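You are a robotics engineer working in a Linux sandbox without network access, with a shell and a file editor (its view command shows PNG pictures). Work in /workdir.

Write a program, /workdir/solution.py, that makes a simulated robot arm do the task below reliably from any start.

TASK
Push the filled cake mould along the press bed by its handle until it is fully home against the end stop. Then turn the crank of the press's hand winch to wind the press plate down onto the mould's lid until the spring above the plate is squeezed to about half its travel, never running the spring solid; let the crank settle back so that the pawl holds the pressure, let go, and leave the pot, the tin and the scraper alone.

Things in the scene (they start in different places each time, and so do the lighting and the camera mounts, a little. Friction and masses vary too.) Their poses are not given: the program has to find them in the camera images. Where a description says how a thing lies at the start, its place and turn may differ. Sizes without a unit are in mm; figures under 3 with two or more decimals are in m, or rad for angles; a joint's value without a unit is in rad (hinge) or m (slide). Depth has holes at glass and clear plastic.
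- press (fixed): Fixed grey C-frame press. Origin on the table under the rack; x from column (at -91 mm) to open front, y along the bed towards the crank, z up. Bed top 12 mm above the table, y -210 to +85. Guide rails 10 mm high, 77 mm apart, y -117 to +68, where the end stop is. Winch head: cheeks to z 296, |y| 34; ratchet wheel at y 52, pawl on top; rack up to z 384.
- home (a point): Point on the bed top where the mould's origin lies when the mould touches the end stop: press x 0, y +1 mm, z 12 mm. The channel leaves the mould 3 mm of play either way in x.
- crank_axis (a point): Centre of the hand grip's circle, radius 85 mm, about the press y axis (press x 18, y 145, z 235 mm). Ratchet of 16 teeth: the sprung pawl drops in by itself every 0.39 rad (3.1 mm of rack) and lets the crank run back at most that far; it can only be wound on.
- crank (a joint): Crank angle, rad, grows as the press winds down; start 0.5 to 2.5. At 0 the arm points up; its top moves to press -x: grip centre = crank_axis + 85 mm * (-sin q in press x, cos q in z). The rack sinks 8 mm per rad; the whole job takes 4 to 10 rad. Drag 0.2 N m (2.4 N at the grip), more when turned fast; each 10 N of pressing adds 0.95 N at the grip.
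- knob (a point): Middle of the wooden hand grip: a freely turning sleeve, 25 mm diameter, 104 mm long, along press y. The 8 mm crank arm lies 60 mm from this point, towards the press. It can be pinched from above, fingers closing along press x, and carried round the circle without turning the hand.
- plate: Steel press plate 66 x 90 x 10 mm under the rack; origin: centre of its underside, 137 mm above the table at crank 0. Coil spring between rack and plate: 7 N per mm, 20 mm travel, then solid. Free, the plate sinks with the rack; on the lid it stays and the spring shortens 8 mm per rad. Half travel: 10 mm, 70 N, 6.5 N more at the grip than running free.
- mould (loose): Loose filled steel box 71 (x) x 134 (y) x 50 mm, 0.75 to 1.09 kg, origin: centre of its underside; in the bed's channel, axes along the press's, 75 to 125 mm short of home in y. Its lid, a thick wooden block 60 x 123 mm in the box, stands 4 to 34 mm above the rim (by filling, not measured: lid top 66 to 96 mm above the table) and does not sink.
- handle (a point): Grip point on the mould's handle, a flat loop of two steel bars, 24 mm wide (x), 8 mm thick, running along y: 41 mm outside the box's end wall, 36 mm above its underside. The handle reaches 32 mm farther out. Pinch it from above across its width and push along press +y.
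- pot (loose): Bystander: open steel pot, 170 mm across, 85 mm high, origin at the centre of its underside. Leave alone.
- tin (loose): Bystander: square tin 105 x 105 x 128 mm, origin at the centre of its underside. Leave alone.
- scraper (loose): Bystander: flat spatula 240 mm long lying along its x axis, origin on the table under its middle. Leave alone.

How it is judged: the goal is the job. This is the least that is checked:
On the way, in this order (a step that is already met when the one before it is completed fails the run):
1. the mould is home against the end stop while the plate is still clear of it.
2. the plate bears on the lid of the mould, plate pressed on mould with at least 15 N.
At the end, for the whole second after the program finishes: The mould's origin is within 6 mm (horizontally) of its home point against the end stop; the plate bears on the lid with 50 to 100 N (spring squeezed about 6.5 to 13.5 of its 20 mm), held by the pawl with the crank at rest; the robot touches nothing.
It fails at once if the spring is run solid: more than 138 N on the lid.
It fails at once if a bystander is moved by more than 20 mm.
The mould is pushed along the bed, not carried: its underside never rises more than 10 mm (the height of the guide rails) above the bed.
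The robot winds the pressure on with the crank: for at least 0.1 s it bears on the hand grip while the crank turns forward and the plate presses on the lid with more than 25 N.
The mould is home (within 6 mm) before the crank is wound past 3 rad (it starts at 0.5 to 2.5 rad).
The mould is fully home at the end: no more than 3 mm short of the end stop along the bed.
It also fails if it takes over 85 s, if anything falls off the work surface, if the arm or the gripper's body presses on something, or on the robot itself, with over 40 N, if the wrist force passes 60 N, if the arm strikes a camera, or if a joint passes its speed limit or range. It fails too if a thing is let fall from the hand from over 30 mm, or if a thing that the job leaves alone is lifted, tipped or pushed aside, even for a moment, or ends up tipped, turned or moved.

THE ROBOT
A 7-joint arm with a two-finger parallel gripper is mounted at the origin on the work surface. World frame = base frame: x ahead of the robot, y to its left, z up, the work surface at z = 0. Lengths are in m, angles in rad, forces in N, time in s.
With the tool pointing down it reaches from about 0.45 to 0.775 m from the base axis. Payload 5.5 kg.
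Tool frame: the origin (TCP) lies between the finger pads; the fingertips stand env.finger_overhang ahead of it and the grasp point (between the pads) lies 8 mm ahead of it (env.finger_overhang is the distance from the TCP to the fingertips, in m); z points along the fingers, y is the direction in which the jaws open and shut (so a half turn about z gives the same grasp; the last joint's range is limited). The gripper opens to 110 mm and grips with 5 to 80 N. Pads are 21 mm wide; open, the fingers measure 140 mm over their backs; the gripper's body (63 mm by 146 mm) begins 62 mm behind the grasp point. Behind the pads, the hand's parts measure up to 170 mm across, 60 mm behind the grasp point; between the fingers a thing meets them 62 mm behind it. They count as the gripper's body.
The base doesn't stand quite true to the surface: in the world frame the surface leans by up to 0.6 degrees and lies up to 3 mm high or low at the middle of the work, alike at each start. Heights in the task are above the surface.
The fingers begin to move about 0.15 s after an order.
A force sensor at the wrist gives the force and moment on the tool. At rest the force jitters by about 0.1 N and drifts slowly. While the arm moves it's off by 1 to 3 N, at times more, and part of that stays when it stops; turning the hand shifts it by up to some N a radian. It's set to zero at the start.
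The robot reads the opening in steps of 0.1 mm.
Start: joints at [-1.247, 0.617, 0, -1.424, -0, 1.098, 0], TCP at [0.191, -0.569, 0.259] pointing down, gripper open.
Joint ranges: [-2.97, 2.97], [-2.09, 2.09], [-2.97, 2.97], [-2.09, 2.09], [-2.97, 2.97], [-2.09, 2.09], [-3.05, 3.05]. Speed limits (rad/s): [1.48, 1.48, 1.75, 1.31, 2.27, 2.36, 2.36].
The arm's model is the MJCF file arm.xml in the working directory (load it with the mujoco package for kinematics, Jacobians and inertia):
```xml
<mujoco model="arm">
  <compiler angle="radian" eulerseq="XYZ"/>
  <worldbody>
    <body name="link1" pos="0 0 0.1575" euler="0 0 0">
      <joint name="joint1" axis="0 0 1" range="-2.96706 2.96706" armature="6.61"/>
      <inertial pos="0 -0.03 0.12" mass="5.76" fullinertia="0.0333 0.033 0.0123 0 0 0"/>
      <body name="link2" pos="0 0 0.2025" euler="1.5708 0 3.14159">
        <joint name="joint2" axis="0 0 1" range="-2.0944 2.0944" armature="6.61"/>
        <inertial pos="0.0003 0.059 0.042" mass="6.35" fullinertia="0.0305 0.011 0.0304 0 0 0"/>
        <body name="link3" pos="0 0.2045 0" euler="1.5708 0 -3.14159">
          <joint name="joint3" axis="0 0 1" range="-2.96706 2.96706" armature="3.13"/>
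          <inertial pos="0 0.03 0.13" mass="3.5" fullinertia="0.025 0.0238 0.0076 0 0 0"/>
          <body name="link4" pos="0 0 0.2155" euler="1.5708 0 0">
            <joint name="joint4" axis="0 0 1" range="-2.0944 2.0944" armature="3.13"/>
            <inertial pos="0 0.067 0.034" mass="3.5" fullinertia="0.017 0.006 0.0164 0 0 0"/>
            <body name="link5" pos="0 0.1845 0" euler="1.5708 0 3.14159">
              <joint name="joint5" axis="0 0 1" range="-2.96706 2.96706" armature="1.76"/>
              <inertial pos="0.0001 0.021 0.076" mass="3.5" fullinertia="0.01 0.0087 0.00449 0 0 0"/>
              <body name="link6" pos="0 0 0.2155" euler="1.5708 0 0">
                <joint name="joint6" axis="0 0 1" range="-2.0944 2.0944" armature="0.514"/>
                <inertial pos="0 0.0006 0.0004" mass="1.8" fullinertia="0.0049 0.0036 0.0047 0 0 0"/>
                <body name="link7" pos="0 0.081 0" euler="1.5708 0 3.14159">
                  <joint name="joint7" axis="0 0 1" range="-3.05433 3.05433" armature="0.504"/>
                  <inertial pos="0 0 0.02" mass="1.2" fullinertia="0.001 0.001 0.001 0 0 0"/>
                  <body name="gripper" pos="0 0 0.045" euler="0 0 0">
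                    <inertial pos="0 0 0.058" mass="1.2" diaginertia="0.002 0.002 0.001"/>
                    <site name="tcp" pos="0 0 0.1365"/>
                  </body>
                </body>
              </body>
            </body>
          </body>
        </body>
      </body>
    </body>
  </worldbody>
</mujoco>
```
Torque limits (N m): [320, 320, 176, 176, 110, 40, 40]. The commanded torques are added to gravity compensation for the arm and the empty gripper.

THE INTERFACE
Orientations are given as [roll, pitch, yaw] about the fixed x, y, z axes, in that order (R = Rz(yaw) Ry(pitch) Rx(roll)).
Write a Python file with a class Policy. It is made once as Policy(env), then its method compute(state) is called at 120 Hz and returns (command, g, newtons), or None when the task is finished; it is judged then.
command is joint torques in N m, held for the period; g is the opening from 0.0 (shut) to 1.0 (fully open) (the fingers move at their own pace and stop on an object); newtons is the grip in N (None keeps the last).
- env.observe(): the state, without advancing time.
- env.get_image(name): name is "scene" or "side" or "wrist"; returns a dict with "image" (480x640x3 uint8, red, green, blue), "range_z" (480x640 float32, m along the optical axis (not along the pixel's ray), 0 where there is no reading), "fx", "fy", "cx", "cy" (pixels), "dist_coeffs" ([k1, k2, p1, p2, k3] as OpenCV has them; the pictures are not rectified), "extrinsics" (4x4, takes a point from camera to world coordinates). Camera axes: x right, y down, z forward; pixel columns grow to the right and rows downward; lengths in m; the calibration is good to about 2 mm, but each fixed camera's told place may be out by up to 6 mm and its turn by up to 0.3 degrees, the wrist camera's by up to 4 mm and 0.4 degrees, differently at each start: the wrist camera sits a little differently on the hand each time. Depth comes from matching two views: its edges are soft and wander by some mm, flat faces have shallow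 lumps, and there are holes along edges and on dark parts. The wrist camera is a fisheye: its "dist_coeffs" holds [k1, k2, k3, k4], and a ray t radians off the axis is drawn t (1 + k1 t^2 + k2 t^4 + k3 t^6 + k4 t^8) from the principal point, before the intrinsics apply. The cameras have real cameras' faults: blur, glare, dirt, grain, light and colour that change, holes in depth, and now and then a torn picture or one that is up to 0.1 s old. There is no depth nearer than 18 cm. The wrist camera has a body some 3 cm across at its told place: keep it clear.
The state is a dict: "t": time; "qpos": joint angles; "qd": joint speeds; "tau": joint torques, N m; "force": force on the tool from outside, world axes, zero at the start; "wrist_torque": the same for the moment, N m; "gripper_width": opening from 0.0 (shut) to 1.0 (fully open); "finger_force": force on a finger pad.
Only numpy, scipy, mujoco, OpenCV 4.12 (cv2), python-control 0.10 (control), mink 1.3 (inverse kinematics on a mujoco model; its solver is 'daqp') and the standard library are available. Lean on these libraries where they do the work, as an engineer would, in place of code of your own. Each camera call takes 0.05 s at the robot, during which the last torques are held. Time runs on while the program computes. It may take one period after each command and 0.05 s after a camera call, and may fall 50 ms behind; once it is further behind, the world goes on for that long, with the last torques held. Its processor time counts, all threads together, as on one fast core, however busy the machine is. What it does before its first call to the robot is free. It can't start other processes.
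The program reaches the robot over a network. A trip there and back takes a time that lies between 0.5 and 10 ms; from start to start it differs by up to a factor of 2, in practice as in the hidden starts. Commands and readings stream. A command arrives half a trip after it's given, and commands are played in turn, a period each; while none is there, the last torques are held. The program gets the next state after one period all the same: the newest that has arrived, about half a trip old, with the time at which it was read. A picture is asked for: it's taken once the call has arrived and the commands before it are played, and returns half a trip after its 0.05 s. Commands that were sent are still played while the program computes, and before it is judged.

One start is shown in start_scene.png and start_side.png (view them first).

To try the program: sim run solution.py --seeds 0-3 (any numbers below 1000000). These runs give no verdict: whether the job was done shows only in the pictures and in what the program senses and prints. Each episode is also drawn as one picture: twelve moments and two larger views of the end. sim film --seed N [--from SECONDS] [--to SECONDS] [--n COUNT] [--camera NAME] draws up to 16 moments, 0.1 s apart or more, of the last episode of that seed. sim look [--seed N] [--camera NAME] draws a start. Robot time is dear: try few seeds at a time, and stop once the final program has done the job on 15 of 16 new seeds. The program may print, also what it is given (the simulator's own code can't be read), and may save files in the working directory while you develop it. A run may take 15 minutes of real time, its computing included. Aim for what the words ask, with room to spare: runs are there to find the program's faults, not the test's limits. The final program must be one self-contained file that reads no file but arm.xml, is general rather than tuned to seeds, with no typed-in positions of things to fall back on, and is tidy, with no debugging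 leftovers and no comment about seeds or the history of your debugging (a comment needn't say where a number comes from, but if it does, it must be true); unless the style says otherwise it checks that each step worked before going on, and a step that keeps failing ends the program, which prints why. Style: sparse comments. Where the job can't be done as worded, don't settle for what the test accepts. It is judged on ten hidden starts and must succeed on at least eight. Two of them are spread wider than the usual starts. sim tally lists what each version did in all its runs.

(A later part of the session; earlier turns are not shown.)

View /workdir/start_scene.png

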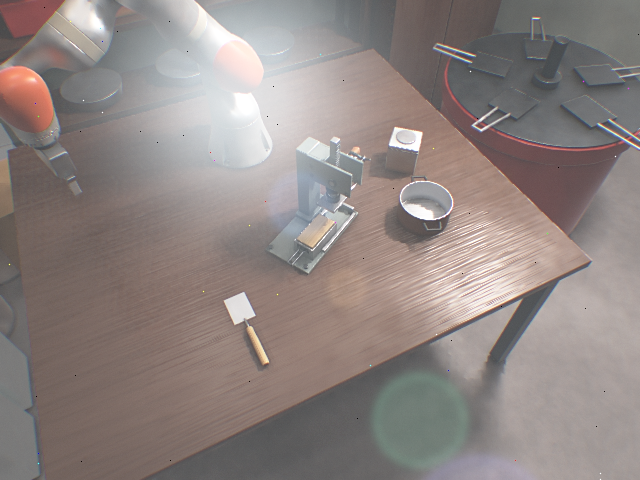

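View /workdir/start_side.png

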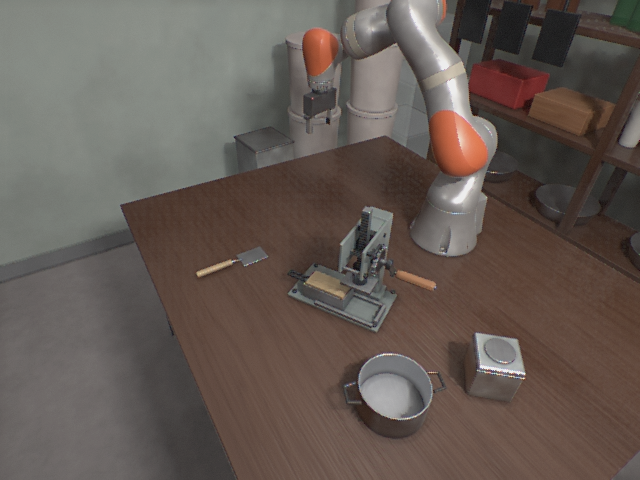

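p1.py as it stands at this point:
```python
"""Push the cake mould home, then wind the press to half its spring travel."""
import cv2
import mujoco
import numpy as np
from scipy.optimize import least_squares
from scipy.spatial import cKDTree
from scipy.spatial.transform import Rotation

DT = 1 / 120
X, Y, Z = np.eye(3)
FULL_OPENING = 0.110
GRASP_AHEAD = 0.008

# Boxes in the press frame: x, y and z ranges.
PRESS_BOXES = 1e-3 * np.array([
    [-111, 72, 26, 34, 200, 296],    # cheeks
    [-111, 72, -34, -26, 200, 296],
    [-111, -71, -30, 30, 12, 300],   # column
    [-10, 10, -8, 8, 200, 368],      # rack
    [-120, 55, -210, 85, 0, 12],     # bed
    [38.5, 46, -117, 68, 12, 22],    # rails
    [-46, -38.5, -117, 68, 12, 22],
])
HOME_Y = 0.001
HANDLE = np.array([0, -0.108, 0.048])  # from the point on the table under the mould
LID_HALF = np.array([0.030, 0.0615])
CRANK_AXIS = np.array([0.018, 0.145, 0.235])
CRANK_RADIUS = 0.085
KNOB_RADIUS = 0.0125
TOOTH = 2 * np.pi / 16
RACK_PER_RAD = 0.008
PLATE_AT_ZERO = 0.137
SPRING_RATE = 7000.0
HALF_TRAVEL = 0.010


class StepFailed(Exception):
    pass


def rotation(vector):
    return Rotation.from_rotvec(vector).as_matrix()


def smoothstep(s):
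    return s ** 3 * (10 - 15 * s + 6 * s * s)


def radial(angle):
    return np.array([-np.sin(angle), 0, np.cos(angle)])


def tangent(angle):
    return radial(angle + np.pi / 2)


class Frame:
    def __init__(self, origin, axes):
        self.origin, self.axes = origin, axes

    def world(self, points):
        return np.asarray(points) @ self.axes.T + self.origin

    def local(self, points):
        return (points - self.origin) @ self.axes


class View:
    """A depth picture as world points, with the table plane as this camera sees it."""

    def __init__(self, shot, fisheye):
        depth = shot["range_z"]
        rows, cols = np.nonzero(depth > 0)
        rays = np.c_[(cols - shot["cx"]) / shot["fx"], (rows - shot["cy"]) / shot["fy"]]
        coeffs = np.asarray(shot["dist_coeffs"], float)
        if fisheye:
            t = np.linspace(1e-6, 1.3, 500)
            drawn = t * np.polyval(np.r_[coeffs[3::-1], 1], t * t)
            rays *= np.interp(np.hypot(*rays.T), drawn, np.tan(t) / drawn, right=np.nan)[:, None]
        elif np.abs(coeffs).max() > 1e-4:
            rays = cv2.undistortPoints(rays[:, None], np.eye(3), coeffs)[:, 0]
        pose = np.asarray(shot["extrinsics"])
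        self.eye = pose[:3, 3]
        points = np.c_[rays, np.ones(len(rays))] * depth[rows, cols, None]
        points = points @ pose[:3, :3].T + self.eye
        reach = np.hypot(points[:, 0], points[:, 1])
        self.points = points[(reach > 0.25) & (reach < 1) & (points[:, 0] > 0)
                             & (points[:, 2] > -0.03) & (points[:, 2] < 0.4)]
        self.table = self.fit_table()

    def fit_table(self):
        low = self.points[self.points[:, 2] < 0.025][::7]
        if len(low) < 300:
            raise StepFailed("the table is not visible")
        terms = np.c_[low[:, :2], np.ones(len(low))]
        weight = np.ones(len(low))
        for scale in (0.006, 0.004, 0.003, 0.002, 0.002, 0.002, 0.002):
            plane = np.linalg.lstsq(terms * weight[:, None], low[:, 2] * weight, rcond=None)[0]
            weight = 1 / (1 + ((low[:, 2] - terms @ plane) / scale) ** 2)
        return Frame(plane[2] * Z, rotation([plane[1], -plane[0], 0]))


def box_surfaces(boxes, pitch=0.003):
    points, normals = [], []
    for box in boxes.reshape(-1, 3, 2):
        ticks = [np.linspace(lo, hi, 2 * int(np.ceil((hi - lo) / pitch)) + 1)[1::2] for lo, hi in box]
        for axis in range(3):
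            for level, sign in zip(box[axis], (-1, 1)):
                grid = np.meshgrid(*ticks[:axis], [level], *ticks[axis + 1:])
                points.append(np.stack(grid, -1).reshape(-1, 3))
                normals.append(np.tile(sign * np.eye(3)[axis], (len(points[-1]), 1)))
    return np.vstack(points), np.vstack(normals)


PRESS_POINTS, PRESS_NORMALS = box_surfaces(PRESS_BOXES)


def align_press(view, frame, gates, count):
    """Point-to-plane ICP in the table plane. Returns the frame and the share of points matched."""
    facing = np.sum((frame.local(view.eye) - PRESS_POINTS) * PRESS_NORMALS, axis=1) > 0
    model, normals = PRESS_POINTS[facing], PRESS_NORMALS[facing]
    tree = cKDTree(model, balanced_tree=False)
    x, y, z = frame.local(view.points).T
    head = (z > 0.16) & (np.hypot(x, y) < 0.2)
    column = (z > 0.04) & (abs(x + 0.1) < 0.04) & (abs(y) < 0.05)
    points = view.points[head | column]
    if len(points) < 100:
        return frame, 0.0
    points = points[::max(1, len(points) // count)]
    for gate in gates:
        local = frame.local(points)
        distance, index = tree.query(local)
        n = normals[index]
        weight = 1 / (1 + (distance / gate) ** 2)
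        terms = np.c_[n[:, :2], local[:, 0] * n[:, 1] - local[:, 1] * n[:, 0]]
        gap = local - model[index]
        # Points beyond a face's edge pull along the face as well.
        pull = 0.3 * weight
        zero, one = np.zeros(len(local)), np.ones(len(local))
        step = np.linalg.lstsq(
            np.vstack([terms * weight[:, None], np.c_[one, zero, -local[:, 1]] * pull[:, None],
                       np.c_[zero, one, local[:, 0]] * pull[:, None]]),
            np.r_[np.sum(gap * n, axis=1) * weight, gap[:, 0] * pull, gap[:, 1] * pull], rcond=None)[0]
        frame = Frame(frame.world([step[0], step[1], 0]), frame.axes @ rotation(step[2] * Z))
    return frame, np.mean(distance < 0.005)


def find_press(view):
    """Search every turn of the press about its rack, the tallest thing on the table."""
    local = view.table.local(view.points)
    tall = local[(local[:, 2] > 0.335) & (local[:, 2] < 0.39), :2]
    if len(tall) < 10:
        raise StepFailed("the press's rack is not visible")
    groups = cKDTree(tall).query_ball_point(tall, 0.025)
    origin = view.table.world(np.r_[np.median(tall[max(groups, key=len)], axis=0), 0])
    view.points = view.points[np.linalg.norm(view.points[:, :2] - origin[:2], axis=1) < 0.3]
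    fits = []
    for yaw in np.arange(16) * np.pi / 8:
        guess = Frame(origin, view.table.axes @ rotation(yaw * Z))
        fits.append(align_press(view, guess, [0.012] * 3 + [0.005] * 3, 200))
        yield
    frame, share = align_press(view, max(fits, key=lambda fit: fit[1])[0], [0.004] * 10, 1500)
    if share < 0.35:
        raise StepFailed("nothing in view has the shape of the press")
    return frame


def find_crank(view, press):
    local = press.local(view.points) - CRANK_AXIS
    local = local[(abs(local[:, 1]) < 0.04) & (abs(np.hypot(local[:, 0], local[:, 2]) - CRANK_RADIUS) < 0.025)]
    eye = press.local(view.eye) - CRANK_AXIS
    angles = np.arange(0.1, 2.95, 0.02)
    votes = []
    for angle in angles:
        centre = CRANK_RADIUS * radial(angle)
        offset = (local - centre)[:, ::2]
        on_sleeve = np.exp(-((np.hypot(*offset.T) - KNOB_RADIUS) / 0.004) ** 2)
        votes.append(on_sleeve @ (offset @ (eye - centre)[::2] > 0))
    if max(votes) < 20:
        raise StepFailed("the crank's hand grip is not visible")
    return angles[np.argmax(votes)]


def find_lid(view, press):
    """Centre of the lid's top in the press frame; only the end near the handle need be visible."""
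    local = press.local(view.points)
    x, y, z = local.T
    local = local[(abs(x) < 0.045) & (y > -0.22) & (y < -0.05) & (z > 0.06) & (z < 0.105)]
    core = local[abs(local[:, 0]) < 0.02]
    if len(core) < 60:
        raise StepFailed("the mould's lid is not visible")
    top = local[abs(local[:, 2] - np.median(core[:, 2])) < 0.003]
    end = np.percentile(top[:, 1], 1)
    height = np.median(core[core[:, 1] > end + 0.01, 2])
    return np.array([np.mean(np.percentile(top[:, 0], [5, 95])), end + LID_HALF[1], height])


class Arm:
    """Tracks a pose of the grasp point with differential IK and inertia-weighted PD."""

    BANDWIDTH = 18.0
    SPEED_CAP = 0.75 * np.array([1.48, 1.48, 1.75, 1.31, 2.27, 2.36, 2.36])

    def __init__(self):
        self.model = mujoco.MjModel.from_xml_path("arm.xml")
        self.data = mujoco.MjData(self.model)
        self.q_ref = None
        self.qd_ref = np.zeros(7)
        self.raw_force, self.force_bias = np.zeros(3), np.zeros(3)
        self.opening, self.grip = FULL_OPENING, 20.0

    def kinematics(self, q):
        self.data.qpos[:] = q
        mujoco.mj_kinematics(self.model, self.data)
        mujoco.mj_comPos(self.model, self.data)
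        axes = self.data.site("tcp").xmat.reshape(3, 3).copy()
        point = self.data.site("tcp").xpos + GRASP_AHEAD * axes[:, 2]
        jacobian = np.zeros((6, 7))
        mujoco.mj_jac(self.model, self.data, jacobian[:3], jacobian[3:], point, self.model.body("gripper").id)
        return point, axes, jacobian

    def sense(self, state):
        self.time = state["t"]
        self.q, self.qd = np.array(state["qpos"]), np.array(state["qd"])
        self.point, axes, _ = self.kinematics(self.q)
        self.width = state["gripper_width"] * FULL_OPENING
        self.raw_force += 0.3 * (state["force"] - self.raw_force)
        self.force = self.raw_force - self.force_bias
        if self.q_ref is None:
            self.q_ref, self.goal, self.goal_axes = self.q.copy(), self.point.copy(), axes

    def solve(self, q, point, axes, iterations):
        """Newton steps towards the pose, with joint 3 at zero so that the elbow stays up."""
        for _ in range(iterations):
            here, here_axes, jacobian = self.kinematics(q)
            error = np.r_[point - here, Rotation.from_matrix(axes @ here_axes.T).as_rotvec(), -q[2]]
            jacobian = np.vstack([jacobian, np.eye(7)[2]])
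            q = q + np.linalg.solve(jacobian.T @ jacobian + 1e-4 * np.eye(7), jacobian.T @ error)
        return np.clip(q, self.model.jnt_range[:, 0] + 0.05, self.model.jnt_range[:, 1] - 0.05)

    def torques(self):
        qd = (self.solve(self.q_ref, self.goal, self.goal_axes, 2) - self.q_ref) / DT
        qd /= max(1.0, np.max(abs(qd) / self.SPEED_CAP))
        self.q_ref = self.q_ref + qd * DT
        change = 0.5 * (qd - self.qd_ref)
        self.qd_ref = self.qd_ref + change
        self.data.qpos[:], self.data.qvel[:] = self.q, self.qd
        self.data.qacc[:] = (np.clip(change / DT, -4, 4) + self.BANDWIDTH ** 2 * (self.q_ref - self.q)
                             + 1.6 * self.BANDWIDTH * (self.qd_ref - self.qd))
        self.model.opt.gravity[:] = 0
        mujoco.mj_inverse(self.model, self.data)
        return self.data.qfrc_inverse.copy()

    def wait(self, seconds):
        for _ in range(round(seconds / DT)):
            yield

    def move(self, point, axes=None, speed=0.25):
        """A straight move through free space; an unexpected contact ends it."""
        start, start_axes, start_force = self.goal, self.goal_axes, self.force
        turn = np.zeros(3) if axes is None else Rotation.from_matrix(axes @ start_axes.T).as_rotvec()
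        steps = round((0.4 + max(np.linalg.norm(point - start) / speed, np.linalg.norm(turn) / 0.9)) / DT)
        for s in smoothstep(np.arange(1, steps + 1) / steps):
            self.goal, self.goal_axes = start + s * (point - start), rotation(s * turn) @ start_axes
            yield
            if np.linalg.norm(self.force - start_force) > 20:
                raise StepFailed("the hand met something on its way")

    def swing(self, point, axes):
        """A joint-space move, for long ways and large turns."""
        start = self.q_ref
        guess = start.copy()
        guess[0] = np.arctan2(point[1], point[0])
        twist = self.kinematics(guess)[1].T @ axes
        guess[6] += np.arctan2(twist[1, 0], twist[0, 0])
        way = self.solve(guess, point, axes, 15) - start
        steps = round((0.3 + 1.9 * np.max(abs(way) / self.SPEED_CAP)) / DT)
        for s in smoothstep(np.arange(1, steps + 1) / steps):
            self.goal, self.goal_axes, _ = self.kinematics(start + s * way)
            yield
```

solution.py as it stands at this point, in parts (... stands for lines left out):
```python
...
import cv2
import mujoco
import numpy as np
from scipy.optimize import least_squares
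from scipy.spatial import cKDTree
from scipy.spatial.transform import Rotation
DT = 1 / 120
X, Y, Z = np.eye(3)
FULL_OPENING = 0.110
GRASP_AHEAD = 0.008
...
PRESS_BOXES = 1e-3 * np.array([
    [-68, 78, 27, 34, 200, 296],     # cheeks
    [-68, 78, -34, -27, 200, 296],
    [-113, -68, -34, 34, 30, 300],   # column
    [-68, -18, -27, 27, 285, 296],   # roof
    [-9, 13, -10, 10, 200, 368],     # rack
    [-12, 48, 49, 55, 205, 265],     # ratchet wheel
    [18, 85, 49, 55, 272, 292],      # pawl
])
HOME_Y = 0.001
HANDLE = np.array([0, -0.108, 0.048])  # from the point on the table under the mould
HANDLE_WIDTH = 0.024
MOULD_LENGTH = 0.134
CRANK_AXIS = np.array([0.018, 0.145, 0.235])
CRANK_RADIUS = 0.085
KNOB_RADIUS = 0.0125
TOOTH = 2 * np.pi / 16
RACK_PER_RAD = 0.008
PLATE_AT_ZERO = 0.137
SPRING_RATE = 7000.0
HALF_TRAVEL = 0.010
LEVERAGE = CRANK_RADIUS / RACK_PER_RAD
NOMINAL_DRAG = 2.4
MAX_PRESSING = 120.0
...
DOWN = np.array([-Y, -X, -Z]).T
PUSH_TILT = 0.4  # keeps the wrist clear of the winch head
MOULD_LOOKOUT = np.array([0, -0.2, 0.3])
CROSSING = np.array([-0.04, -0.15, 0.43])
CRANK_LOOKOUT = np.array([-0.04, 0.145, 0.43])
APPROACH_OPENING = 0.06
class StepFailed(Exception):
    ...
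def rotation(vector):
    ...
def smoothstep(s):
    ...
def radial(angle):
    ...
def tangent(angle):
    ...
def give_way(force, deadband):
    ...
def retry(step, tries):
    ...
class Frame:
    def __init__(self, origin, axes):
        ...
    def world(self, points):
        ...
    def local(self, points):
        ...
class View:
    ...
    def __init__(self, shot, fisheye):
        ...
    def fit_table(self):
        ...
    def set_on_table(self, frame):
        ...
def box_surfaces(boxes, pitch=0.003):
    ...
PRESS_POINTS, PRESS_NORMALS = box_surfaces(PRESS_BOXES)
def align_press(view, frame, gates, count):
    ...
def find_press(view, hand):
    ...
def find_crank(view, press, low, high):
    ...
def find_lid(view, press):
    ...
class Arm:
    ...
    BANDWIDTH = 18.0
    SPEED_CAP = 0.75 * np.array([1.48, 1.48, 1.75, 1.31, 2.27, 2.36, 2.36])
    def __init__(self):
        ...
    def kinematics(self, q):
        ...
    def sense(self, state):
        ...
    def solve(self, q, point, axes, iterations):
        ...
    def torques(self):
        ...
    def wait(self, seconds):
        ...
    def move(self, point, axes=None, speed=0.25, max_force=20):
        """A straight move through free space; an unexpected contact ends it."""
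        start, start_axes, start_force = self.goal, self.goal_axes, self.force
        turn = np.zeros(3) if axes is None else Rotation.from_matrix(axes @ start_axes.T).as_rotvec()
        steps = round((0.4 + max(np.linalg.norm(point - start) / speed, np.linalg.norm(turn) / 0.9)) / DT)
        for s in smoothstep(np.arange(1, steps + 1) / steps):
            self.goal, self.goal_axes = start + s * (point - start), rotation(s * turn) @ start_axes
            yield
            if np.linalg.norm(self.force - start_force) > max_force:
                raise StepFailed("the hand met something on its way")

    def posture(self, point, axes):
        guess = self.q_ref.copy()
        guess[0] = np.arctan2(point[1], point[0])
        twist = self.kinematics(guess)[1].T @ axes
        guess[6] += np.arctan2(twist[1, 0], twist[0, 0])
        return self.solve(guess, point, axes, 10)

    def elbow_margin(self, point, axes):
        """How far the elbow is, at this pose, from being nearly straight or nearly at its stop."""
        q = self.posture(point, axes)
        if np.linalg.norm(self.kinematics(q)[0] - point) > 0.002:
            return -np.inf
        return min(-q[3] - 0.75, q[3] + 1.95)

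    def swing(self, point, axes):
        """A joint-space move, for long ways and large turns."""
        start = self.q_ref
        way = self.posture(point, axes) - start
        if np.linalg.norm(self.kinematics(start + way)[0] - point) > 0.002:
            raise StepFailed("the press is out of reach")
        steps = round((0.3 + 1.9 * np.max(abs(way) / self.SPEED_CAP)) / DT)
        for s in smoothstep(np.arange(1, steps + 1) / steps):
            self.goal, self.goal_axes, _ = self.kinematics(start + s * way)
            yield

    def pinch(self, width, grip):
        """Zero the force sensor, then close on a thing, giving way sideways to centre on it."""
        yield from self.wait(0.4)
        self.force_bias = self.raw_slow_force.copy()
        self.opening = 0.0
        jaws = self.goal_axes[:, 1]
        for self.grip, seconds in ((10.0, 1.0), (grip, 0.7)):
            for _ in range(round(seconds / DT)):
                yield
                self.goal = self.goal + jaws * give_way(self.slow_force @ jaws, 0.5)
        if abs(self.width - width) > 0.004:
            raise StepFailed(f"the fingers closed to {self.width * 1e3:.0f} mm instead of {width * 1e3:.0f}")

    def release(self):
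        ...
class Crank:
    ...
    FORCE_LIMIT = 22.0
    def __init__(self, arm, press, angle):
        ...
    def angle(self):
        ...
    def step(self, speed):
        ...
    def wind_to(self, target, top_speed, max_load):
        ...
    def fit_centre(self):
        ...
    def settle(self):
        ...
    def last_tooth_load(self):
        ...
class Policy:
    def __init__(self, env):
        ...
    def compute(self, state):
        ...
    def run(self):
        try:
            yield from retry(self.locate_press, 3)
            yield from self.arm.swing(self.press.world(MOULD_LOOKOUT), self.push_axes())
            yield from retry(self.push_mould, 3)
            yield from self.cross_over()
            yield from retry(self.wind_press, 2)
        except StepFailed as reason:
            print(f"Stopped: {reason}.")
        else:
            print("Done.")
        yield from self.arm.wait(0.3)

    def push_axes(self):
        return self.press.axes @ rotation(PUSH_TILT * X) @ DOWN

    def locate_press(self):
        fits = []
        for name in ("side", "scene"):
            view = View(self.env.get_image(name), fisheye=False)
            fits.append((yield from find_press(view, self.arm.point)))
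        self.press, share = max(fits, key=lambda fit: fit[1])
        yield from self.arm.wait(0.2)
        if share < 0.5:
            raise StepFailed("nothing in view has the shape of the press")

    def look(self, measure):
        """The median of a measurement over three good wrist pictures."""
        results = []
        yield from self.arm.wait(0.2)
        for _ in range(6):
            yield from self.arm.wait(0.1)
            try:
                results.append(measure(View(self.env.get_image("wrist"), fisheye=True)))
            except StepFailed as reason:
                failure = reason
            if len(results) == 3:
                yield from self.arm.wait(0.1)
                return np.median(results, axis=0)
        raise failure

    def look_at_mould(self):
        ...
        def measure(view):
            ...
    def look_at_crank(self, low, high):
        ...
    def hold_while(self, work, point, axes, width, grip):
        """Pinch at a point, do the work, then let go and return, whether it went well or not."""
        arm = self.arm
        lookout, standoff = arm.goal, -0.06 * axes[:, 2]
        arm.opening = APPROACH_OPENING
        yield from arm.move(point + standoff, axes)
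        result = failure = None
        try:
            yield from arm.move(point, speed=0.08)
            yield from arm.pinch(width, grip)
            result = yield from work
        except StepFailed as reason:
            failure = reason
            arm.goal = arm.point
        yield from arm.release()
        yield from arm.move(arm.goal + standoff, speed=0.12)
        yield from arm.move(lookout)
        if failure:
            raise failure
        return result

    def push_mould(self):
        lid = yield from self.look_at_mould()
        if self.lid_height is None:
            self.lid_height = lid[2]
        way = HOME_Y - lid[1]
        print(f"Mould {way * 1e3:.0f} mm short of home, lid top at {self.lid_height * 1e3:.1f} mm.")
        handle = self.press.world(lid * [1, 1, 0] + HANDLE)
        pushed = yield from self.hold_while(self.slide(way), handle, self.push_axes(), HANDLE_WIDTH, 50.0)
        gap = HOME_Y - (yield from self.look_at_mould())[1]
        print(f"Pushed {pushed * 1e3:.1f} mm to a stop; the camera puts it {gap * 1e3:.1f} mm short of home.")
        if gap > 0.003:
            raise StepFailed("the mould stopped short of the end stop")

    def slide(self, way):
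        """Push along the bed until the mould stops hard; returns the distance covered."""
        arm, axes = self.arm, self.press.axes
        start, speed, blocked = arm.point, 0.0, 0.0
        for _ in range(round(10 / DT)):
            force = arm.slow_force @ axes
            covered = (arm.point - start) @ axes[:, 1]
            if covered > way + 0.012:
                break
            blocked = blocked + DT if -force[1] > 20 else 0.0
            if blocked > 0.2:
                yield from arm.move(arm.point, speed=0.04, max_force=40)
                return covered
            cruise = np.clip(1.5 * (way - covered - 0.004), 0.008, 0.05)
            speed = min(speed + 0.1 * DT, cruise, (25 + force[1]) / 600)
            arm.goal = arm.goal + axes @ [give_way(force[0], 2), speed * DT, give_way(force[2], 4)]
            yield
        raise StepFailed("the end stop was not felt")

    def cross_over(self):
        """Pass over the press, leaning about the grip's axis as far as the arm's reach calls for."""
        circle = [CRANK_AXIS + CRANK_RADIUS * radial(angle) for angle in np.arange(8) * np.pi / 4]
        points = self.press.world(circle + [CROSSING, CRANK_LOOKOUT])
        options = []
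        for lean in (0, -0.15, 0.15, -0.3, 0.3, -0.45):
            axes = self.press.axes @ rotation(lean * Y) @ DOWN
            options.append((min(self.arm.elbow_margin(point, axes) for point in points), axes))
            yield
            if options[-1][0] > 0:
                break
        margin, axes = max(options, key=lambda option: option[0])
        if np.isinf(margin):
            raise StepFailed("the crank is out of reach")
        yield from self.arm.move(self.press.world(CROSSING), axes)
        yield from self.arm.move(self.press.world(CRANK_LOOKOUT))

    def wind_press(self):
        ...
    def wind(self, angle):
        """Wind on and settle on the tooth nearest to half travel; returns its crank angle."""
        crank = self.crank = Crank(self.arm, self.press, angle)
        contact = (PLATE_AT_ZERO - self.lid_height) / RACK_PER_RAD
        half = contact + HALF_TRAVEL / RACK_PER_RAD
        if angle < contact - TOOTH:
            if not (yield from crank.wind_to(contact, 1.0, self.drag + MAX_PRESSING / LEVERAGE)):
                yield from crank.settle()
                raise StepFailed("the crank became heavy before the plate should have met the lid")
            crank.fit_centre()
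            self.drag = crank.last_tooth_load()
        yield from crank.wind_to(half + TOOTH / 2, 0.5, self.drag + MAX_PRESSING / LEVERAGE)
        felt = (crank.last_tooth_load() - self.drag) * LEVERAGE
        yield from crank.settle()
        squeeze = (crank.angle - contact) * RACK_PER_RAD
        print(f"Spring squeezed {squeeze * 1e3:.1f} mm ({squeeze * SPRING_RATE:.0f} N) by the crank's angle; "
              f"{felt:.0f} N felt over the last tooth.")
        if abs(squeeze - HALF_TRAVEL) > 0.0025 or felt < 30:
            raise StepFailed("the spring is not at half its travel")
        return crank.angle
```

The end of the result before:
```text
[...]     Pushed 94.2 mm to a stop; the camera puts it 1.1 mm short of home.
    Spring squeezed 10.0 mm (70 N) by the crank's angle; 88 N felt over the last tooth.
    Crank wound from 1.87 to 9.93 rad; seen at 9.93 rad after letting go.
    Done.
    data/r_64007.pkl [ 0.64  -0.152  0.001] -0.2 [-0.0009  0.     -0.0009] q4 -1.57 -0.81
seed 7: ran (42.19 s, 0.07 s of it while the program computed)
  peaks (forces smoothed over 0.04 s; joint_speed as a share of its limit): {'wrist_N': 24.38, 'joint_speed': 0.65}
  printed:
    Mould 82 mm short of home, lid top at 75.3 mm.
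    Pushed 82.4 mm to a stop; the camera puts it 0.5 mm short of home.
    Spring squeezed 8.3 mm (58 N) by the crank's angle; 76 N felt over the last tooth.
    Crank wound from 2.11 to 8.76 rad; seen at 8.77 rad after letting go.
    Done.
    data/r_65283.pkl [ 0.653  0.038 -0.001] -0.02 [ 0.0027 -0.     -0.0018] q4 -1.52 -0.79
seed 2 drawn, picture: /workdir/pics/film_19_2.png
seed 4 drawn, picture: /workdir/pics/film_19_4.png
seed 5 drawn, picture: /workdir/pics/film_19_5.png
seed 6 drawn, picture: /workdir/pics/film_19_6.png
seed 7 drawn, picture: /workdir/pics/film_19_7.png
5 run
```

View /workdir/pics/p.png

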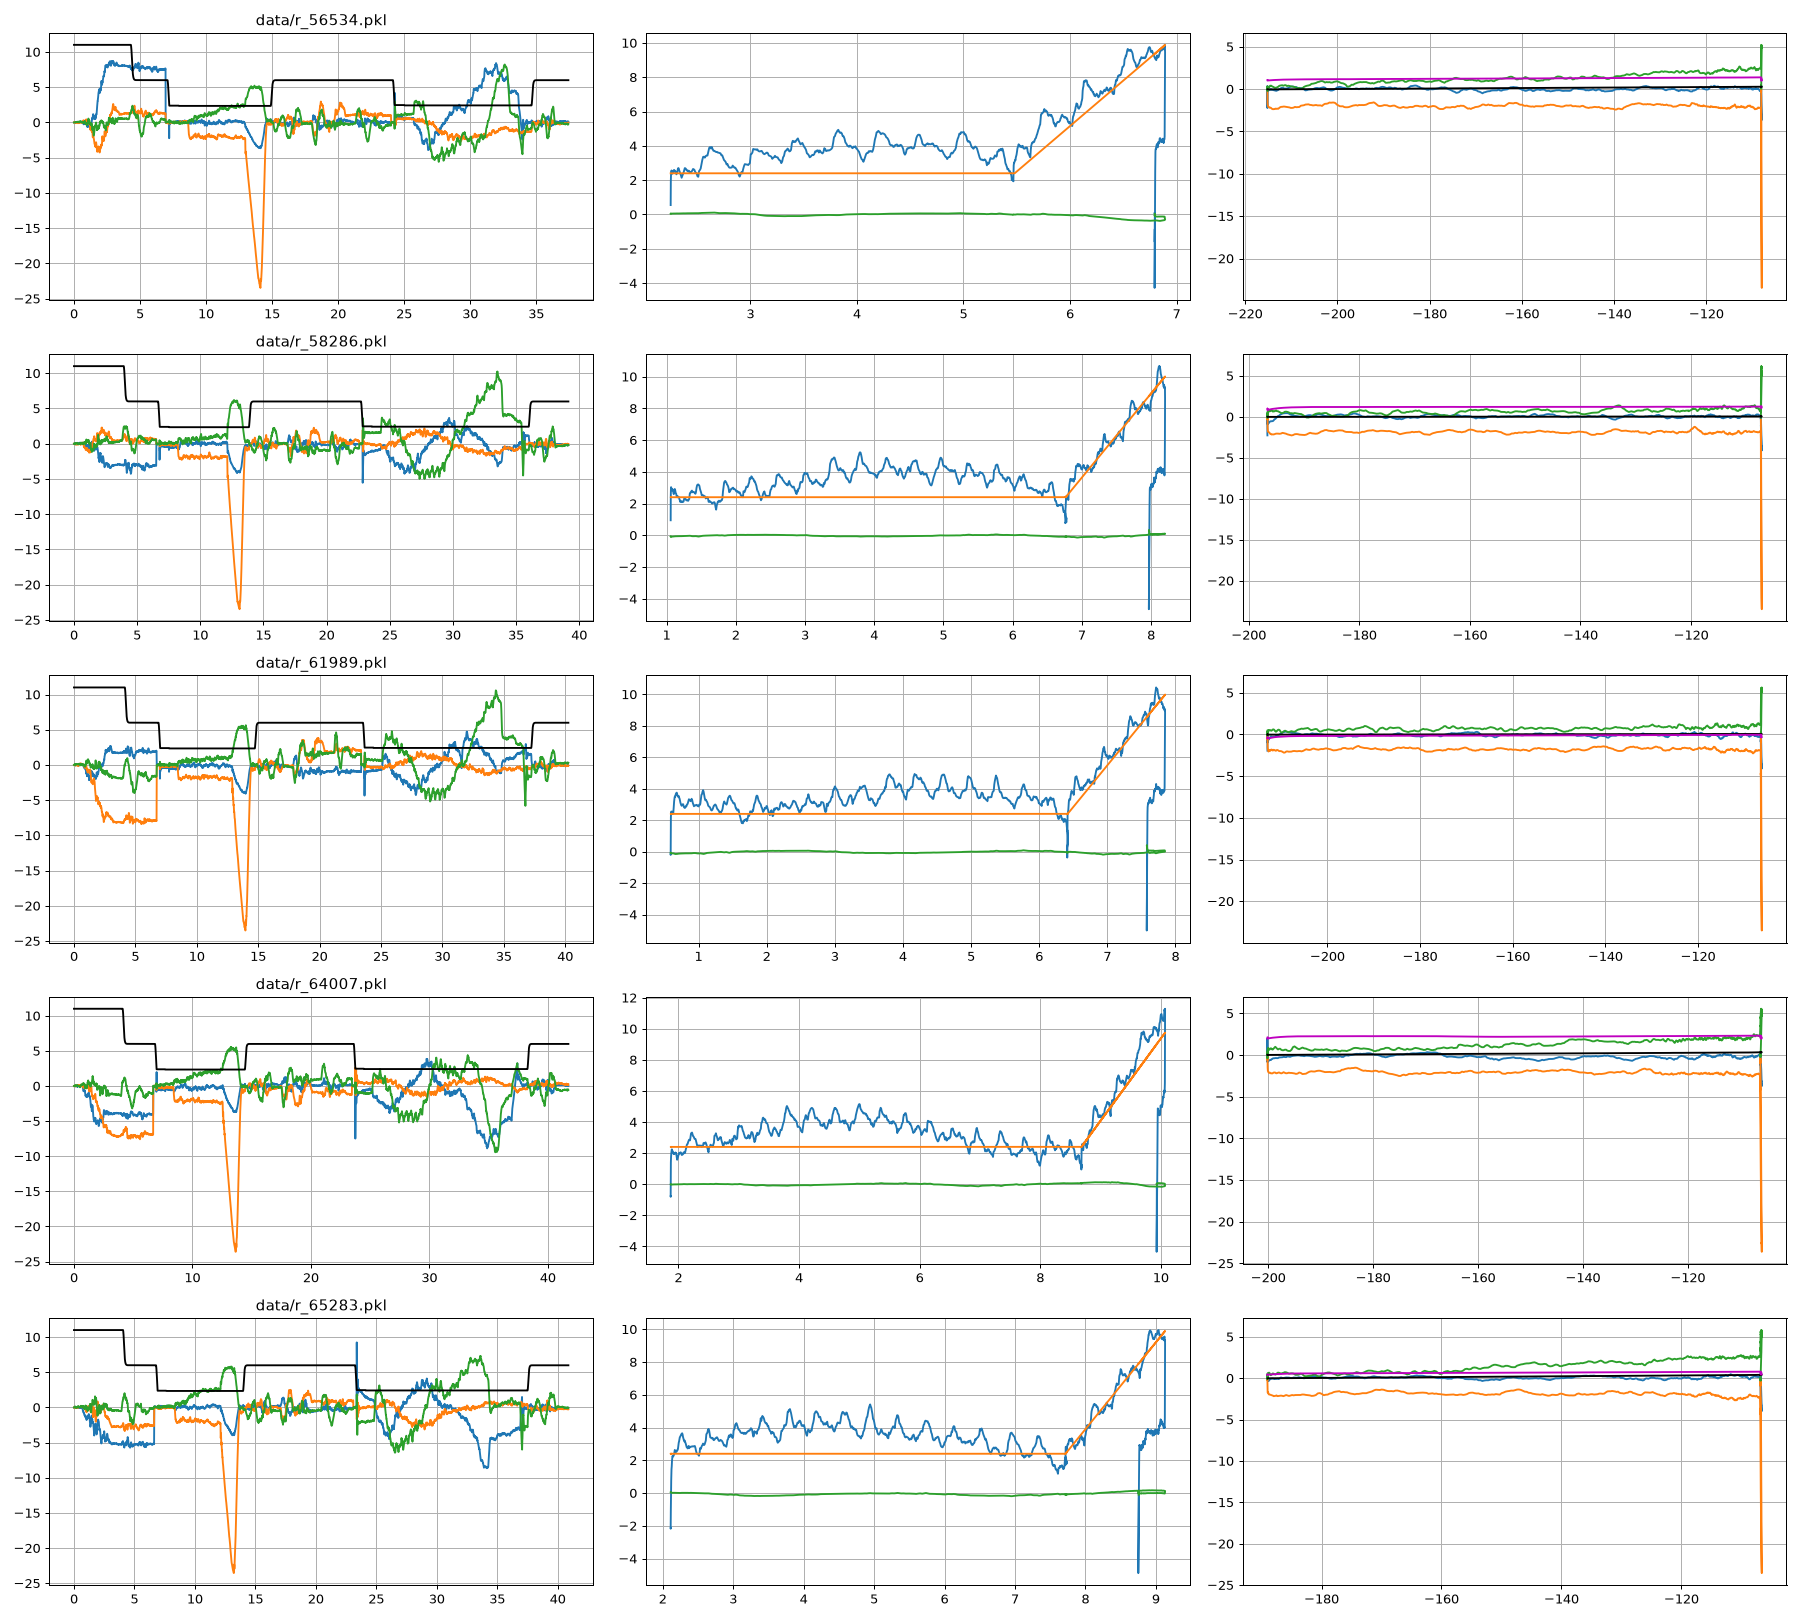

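```bash
cd /workdir; python3 - <<'E'
s=open('solution.py').read()
s=s.replace('''> max_force:
''','''> max_force:
                self.goal = self.point
''')
s=s.replace("        # Points beyond a face's edge pull along the face as well.\n","")
s=s.replace("half + TOOTH / 2, 0.5","half + 0.55 * TOOTH, 0.5")
s=s.replace("""        for self.grip, seconds in ((10.0, 1.0), (grip, 0.7)):
""","""        for newtons, seconds in ((10.0, 1.0), (grip, 0.7)):
            self.grip = newtons
""")
open('solution.py','w').write(s)
E
cat > t4.py <<'E'
from solution import *
import itertools
np.set_printoptions(suppress=True,linewidth=160)
for r,az,dy in itertools.product((.48,.6,.73),(-.5,.3),(-.55,0,.55)):
    P=Policy(None); a=P.arm; P.press=f=Frame(np.array([r*np.cos(az),r*np.sin(az),0]),rotation((az+dy)*Z))
    q=np.array([-1.247,.617,0,-1.424,0,1.098,0]); Q=[]; E=[]; near=[]
    def seq():
        for _ in a.swing(f.world(MOULD_LOOKOUT),P.push_axes()): near.append(f.local(a.point)[1]); yield
        for p in([0,-.24,.048],[0,-.107,.048],MOULD_LOOKOUT): yield from a.move(f.world(p))
        yield from P.cross_over()
        for t in np.arange(1,8,.8): yield from a.move(f.world(CRANK_AXIS+CRANK_RADIUS*radial(t)))
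    st=lambda q:dict(t=0,qpos=q,qd=q*0,gripper_width=1,force=np.zeros(3)); a.sense(st(q))
    try:
        for _ in seq(): a.torques(); a.sense(st(a.q_ref)); Q.append(a.q_ref); E.append(np.linalg.norm(a.point-a.goal))
    except StepFailed as e: print(e)
    Q=np.array(Q); print(r,az,dy,'err',round(max(E),4),abs(Q).max(0).round(2),Q[:,3].max().round(2),'lean',(f.axes.T@a.goal_axes)[0,2].round(2),round(max(near),3))
E
OMP_NUM_THREADS=1 python3 t4.py; sed -n 1,150p solution.py; python3 -m pyflakes solution.py
```

```text
0.48 -0.5 -0.55 err 0.0332 [1.28 0.77 0.   2.04 0.96 1.44 2.48] -1.24 lean -0.0 -0.2
0.48 -0.5 0 err 0.0 [1.25 0.94 0.   1.96 0.52 1.39 2.47] -1.42 lean -0.0 -0.2
0.48 -0.5 0.55 err 0.0 [1.25 1.19 0.   1.97 0.3  1.7  2.63] -0.97 lean -0.3 -0.2
0.48 0.3 -0.55 err 0.0332 [1.25 0.77 0.   2.04 0.96 1.44 2.48] -1.24 lean -0.0 -0.2
0.48 0.3 0 err 0.0 [1.25 0.94 0.   1.96 0.52 1.39 2.47] -1.42 lean 0.0 -0.2
0.48 0.3 0.55 err 0.0 [1.25 1.19 0.   1.97 0.3  1.7  2.63] -0.97 lean -0.3 -0.2
0.6 -0.5 -0.55 err 0.0 [1.25 0.98 0.   1.79 0.75 1.43 2.2 ] -0.83 lean 0.15 -0.2
0.6 -0.5 0 err 0.0 [1.25 1.12 0.   1.61 0.46 1.48 2.29] -0.92 lean 0.0 -0.2
the press is out of reach
"""Push the cake mould home, then wind the press to half its spring travel."""
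import cv2
import mujoco
import numpy as np
from scipy.optimize import least_squares
from scipy.spatial import cKDTree
from scipy.spatial.transform import Rotation

DT = 1 / 120
X, Y, Z = np.eye(3)
FULL_OPENING = 0.110
GRASP_AHEAD = 0.008

# Boxes in the press frame: x, y and z ranges.
PRESS_BOXES = 1e-3 * np.array([
    [-68, 78, 27, 34, 200, 296],     # cheeks
    [-68, 78, -34, -27, 200, 296],
    [-113, -68, -34, 34, 30, 300],   # column
    [-68, -18, -27, 27, 285, 296],   # roof
    [-9, 13, -10, 10, 200, 368],     # rack
    [-12, 48, 49, 55, 205, 265],     # ratchet wheel
    [18, 85, 49, 55, 272, 292],      # pawl
])
HOME_Y = 0.001
HANDLE = np.array([0, -0.108, 0.048])  # from the point on the table under the mould
HANDLE_WIDTH = 0.024
MOULD_LENGTH = 0.134
CRANK_AXIS = np.array([0.018, 0.145, 0.235])
CRANK_RADIUS = 0.085
KNOB_RADIUS = 0.0125
TOOTH = 2 * np.pi / 16
RACK_PER_RAD = 0.008
PLATE_AT_ZERO = 0.137
SPRING_RATE = 7000.0
HALF_TRAVEL = 0.010
LEVERAGE = CRANK_RADIUS / RACK_PER_RAD
NOMINAL_DRAG = 2.4
MAX_PRESSING = 120.0

# Hand poses in the press frame. The jaws close along x and the camera is on the +y side.
DOWN = np.array([-Y, -X, -Z]).T
PUSH_TILT = 0.4  # keeps the wrist clear of the winch head
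MOULD_LOOKOUT = np.array([0, -0.2, 0.3])
CROSSING = np.array([-0.04, -0.15, 0.43])
CRANK_LOOKOUT = np.array([-0.04, 0.145, 0.43])
APPROACH_OPENING = 0.06


class StepFailed(Exception):
    pass


def rotation(vector):
    return Rotation.from_rotvec(vector).as_matrix()


def smoothstep(s):
    return s ** 3 * (10 - 15 * s + 6 * s * s)


def radial(angle):
    return np.array([-np.sin(angle), 0, np.cos(angle)])


def tangent(angle):
    return radial(angle + np.pi / 2)


def give_way(force, deadband):
    """The distance to yield in one period to a force beyond the deadband."""
    return np.clip((force - np.clip(force, -deadband, deadband)) / 1200, -0.02, 0.02) * DT


def retry(step, tries):
    for _ in range(tries - 1):
        try:
            return (yield from step())
        except StepFailed as reason:
            print(f"Trying again: {reason}.")
    return (yield from step())


class Frame:
    def __init__(self, origin, axes):
        self.origin, self.axes = origin, axes

    def world(self, points):
        return np.asarray(points) @ self.axes.T + self.origin

    def local(self, points):
        return (points - self.origin) @ self.axes


class View:
    """A depth picture as world points, with the table plane as this camera sees it."""

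    def __init__(self, shot, fisheye):
        depth = shot["range_z"]
        rows, cols = np.nonzero(depth > 0)
        rays = np.c_[(cols - shot["cx"]) / shot["fx"], (rows - shot["cy"]) / shot["fy"]]
        coeffs = np.asarray(shot["dist_coeffs"], float)
        if fisheye:
            t = np.linspace(1e-6, 1.3, 500)
            drawn = t * np.polyval(np.r_[coeffs[3::-1], 1], t * t)
            rays *= np.interp(np.hypot(*rays.T), drawn, np.tan(t) / drawn, right=np.nan)[:, None]
        elif np.abs(coeffs).max() > 1e-4:
            rays = cv2.undistortPoints(rays[:, None], np.eye(3), coeffs)[:, 0]
        pose = np.asarray(shot["extrinsics"])
        self.eye = pose[:3, 3]
        points = np.c_[rays, np.ones(len(rays))] * depth[rows, cols, None]
        points = points @ pose[:3, :3].T + self.eye
        reach = np.hypot(points[:, 0], points[:, 1])
        self.points = points[(reach > 0.25) & (reach < 1) & (points[:, 0] > 0)
                             & (points[:, 2] > -0.03) & (points[:, 2] < 0.4)]
        self.table = self.fit_table()

    def fit_table(self):
        low = self.points[self.points[:, 2] < 0.025][::7]
        if len(low) < 300:
            raise StepFailed("the table is not visible")
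        terms = np.c_[low[:, :2], np.ones(len(low))]
        weight = np.ones(len(low))
        for scale in (0.006, 0.004, 0.003, 0.002, 0.002, 0.002, 0.002):
            plane = np.linalg.lstsq(terms * weight[:, None], low[:, 2] * weight, rcond=None)[0]
            weight = 1 / (1 + ((low[:, 2] - terms @ plane) / scale) ** 2)
        return Frame(plane[2] * Z, rotation([plane[1], -plane[0], 0]))

    def set_on_table(self, frame):
        heading = self.table.axes.T @ frame.axes[:, 0]
        return Frame(self.table.world(self.table.local(frame.origin) * [1, 1, 0]),
                     self.table.axes @ rotation(np.arctan2(heading[1], heading[0]) * Z))


def box_surfaces(boxes, pitch=0.003):
    points, normals = [], []
    for box in boxes.reshape(-1, 3, 2):
        ticks = [np.linspace(lo, hi, 2 * int(np.ceil((hi - lo) / pitch)) + 1)[1::2] for lo, hi in box]
        for axis in range(3):
            for level, sign in zip(box[axis], (-1, 1)):
                grid = np.meshgrid(*ticks[:axis], [level], *ticks[axis + 1:])
                points.append(np.stack(grid, -1).reshape(-1, 3))
                normals.append(np.tile(sign * np.eye(3)[axis], (len(points[-1]), 1)))
    return np.vstack(points), np.vstack(normals)


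PRESS_POINTS, PRESS_NORMALS = box_surfaces(PRESS_BOXES)


def align_press(view, frame, gates, count):
    """Point-to-plane ICP in the table plane. Returns the frame and the share of points matched."""
Traceback (most recent call last):
  File "/workdir/t4.py", line 16, in <module>
    Q=np.array(Q); print(r,az,dy,'err',round(max(E),4),abs(Q).max(0).round(2),Q[:,3].max().round(2),'lean',(f.axes.T@a.goal_axes)[0,2].round(2),round(max(near),3))
                                             ~~~^^^
ValueError: max() iterable argument is empty
```

```bash
cd /workdir; python3 - <<'E'
s=open('solution.py').read()
def rep(a,b):
    global s
    assert s.count(a)==1,a
    s=s.replace(a,b)
def span(a,b,new):
    global s
    i=s.index(a); j=s.index(b,i) if b else len(s); s=s[:i]+new+s[j:]
rep("PUSH_TILT = 0.4  # keeps the wrist clear of the winch head\n",
"""PUSH_TILTS = (0.4, 0.33, 0.26)  # about x: keep wrist and camera clear of the winch head
UPRIGHT_TILTS = (0.13, 0.0)  # reach farther, but must stop UPRIGHT_GAP short of home
UPRIGHT_GAP = 0.04
LEANS = (0, -0.15, 0.15, -0.3, 0.3, -0.45, -0.6)  # about y: bring the wrist within reach
STANDOFF = 0.06
""")
span("    def elbow_margin","    def swing",'''    def choose(self, candidates, points, min_bend=0.75):
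        """The first hand turn that keeps the elbow well bent and off its stop at all points, or the best."""
        margins = []
        for axes in candidates:
            margin = np.inf
            for point in points:
                q = self.posture(point, axes)
                reached = np.linalg.norm(self.kinematics(q)[0] - point) < 0.001
                margin = min(margin, -q[3] - min_bend, q[3] + 1.95) if reached else -np.inf
                yield
            margins.append(margin)
            if margin > 0:
                break
        if max(margins) < 0.25 - min_bend:
            raise StepFailed("the press is out of reach")
        return int(np.argmax(margins))

''')
rep('''        if np.linalg.norm(self.kinematics(start + way)[0] - point) > 0.002:
            raise StepFailed("the press is out of reach")
''','')
rep("            yield from self.arm.swing(self.press.world(MOULD_LOOKOUT), self.push_axes())\n","            yield from self.go_to_mould()\n")
span("    def push_axes","    def locate_press",'''    def hand_axes(self, tilt=0.0, lean=0.0):
        return self.press.axes @ rotation(lean * Y) @ rotation(tilt * X) @ DOWN

''')
rep("    def look(self",'''    def go_to_mould(self):
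        lookout = self.press.world(MOULD_LOOKOUT)
        turns = [self.hand_axes(tilt, lean) for tilt in (0.4, 0.2) for lean in LEANS]
        choice = yield from self.arm.choose(turns, [lookout], 0.6)
        yield from self.arm.swing(lookout, turns[choice])

    def look(self''')
rep("lookout, standoff = arm.goal, -0.06 * axes[:, 2]","lookout, standoff = (arm.goal, arm.goal_axes), -STANDOFF * axes[:, 2]")
rep("arm.move(lookout)","arm.move(*lookout)")
span("        way = HOME_Y - lid[1]","    def slide",'''        print(f"Mould {(HOME_Y - lid[1]) * 1e3:.0f} mm short of home, lid top at {self.lid_height * 1e3:.1f} mm.")
        for tilts in (PUSH_TILTS + UPRIGHT_TILTS, PUSH_TILTS):
            way = HOME_Y - lid[1]
            handle = self.press.world(lid * [1, 1, 0] + HANDLE)
            turns = [self.hand_axes(tilt) for tilt in tilts if tilt in PUSH_TILTS or way > UPRIGHT_GAP]
            choice = yield from self.arm.choose(turns, [handle], 0.6)
            to_stop = tilts[choice] in PUSH_TILTS
            work = self.slide(way if to_stop else way - UPRIGHT_GAP, to_stop)
            pushed = yield from self.hold_while(work, handle, turns[choice], HANDLE_WIDTH, 50.0)
            lid = yield from self.look_at_mould()
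            print(f"Pushed {pushed * 1e3:.1f} mm; seen {(HOME_Y - lid[1]) * 1e3:.1f} mm short of home.")
            if to_stop:
                break
        if HOME_Y - lid[1] > 0.003:
            raise StepFailed("the mould stopped short of the end stop")

''')
rep('''def slide(self, way):
        """Push along the bed until the mould stops hard; returns the distance covered."""''','''def slide(self, way, to_stop):
        """Push the given way along the bed, or to a hard stop about there; returns the distance covered."""''')
rep('''            if covered > way + 0.012:''','''            if not to_stop and covered > way:
                return covered
            if covered > way + 0.012:''')
span("        options = []\n","        yield from self.arm.move(self.press.world(CRANK_LOOKOUT))",'''        turns = [self.hand_axes(lean=lean) for lean in LEANS]
        choice = yield from self.arm.choose(turns, points)
        yield from self.arm.move(self.press.world(CROSSING), turns[choice])
''')
open('solution.py','w').write(s)
E
cat > t4.py <<'E'
from solution import *
import itertools
np.set_printoptions(suppress=True,linewidth=160)
for r,az,dy in itertools.product((.5,.6,.67,.73),(-.3,),(-.5,-.25,0,.25,.5)):
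    P=Policy(None); a=P.arm; P.press=f=Frame(np.array([r*np.cos(az),r*np.sin(az),0]),rotation((az+dy)*Z))
    q=np.array([-1.247,.617,0,-1.424,0,1.098,0]); Q=[]; E=[]; info=[]
    def seq():
        yield from P.go_to_mould(); lk=a.goal,a.goal_axes; info.append((f.axes.T@a.goal_axes)[:2,2].round(2))
        y=-.232
        for tl in (PUSH_TILTS+UPRIGHT_TILTS,PUSH_TILTS):
            T=[P.hand_axes(t) for t in tl]; h=f.world([0,y,.048]); c=yield from a.choose(T,[h],.6); info.append(tl[c]); so=-.06*T[c][:,2]
            y=-.107 if c<3 else -.147
            yield from a.move(h+so,T[c]); yield from a.move(h,speed=.08); yield from a.move(f.world([0,y,.048]),speed=.04); yield from a.move(a.goal+so,speed=.12); yield from a.move(*lk)
            if c<3: break
        yield from P.cross_over()
        for t in np.arange(1,8,.8): yield from a.move(f.world(CRANK_AXIS+CRANK_RADIUS*radial(t)))
    st=lambda q:dict(t=0,qpos=q,qd=q*0,gripper_width=1,force=np.zeros(3)); a.sense(st(q))
    try:
        for _ in seq(): a.torques(); a.sense(st(a.q_ref)); Q.append(a.q_ref); E.append(np.linalg.norm(a.point-a.goal))
    except StepFailed as e: info.append(str(e))
    Q=np.array(Q); print(r,dy,'handle r %.3f knob r %.3f'%(np.linalg.norm(f.world([0,-.232,0])),np.linalg.norm(f.world([.103,.145,0]))),'err',round(max(E),4),abs(Q).max(0).round(2),Q[:,3].max().round(2),'lean',(f.axes.T@a.goal_axes)[0,2].round(2),info)
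E
OMP_NUM_THREADS=1 python3 t4.py
```

```text
0.5 -0.5 handle r 0.439 knob r 0.664 err 0.0 [1.25 0.8  0.   2.01 0.87 1.45 2.41] -1.17 lean -0.0 [array([0.  , 0.39]), 0.4]
0.5 -0.25 handle r 0.496 knob r 0.646 err 0.0 [1.25 0.85 0.   1.84 0.66 1.42 2.4 ] -1.25 lean 0.0 [array([-0.  ,  0.39]), 0.4]
0.5 0 handle r 0.551 knob r 0.620 err 0.0 [1.25 0.96 0.   1.9  0.51 1.4  2.44] -1.35 lean -0.0 [array([-0.  ,  0.39]), 0.4]
0.5 0.25 handle r 0.601 knob r 0.588 err 0.0 [1.25 1.07 0.   1.9  0.4  1.57 2.5 ] -1.16 lean -0.15 [array([0.  , 0.39]), 0.4]
0.5 0.5 handle r 0.644 knob r 0.550 err 0.0 [1.25 1.19 0.   1.9  0.31 1.73 2.59] -0.87 lean -0.3 [array([0.  , 0.39]), 0.4]
0.6 -0.5 handle r 0.529 knob r 0.764 err 0.0 [1.25 0.97 0.   1.74 0.71 1.42 2.19] -0.85 lean 0.15 [array([-0.  ,  0.39]), 0.4]
0.6 -0.25 handle r 0.587 knob r 0.745 err 0.0 [1.25 1.   0.   1.55 0.57 1.52 2.22] -0.77 lean -0.0 [array([0.  , 0.39]), 0.4]
0.6 0 handle r 0.643 knob r 0.718 err 0.0 [1.25 1.11 0.   1.61 0.46 1.48 2.29] -0.92 lean 0.0 [array([0.  , 0.39]), 0.4]
0.6 0.25 handle r 0.695 knob r 0.684 err 0.0 [1.25 1.28 0.   1.73 0.37 1.68 2.37] -0.68 lean -0.0 [array([-0.  ,  0.39]), 0.4]
0.6 0.5 handle r 0.740 knob r 0.646 err 0.0 [1.25 1.27 0.   1.83 0.47 1.59 2.58] -0.69 lean -0.0 [array([0.27, 0.39]), 0.13, 0.4]
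0.67 -0.5 handle r 0.595 knob r 0.834 err 0.0 [1.25 1.02 0.   1.64 0.62 1.19 2.04] -0.83 lean 0.43 [array([-0.  ,  0.39]), 0.4]
0.67 -0.25 handle r 0.653 knob r 0.814 err 0.0 [1.25 1.08 0.   1.49 0.52 1.37 2.11] -0.81 lean 0.3 [array([-0.  ,  0.39]), 0.4]
0.67 0 handle r 0.709 knob r 0.786 err 0.0 [1.25 1.26 0.   1.51 0.43 1.6  2.18] -0.76 lean 0.15 [array([0.  , 0.39]), 0.4]
0.67 0.25 handle r 0.761 knob r 0.752 err 0.0 [1.25 1.33 0.   1.64 0.5  1.5  2.38] -0.59 lean 0.15 [array([0.27, 0.39]), 0.13, 0.4]
0.67 0.5 handle r 0.807 knob r 0.713 err 0.0 [1.25 1.46 0.   1.86 0.49 1.58 2.59] -0.34 lean 0.3 [array([0.43, 0.2 ]), 0.0, 0.26]
0.73 -0.5 handle r 0.651 knob r 0.893 err 0.0 [1.25 1.14 0.   1.6  0.71 1.23 1.93] -0.64 lean 0.56 [array([-0.  ,  0.39]), 0.4]
0.73 -0.25 handle r 0.709 knob r 0.873 err 0.0017 [1.25 1.19 0.   1.53 0.73 1.46 2.01] -0.88 lean 0.56 [array([-0.  ,  0.39]), 0.4]
0.73 0 handle r 0.766 knob r 0.846 err 0.0096 [1.25 1.33 0.   1.59 0.42 1.53 2.05] -0.62 lean 0.43 [array([0.14, 0.39]), 0.13, 0.4]
0.73 0.25 handle r 0.819 knob r 0.811 err 0.0 [1.25 1.   0.   1.42 0.72 1.28 2.59] -0.77 lean 0.52 [array([0.52, 0.39]), 'the press is out of reach']
0.73 0.5 handle r 0.866 knob r 0.771 err 0.0 [1.25 1.12 0.   1.42 0.61 1.33 2.61] -0.5 lean 0.55 [array([0.55, 0.2 ]), 'the press is out of reach']
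```

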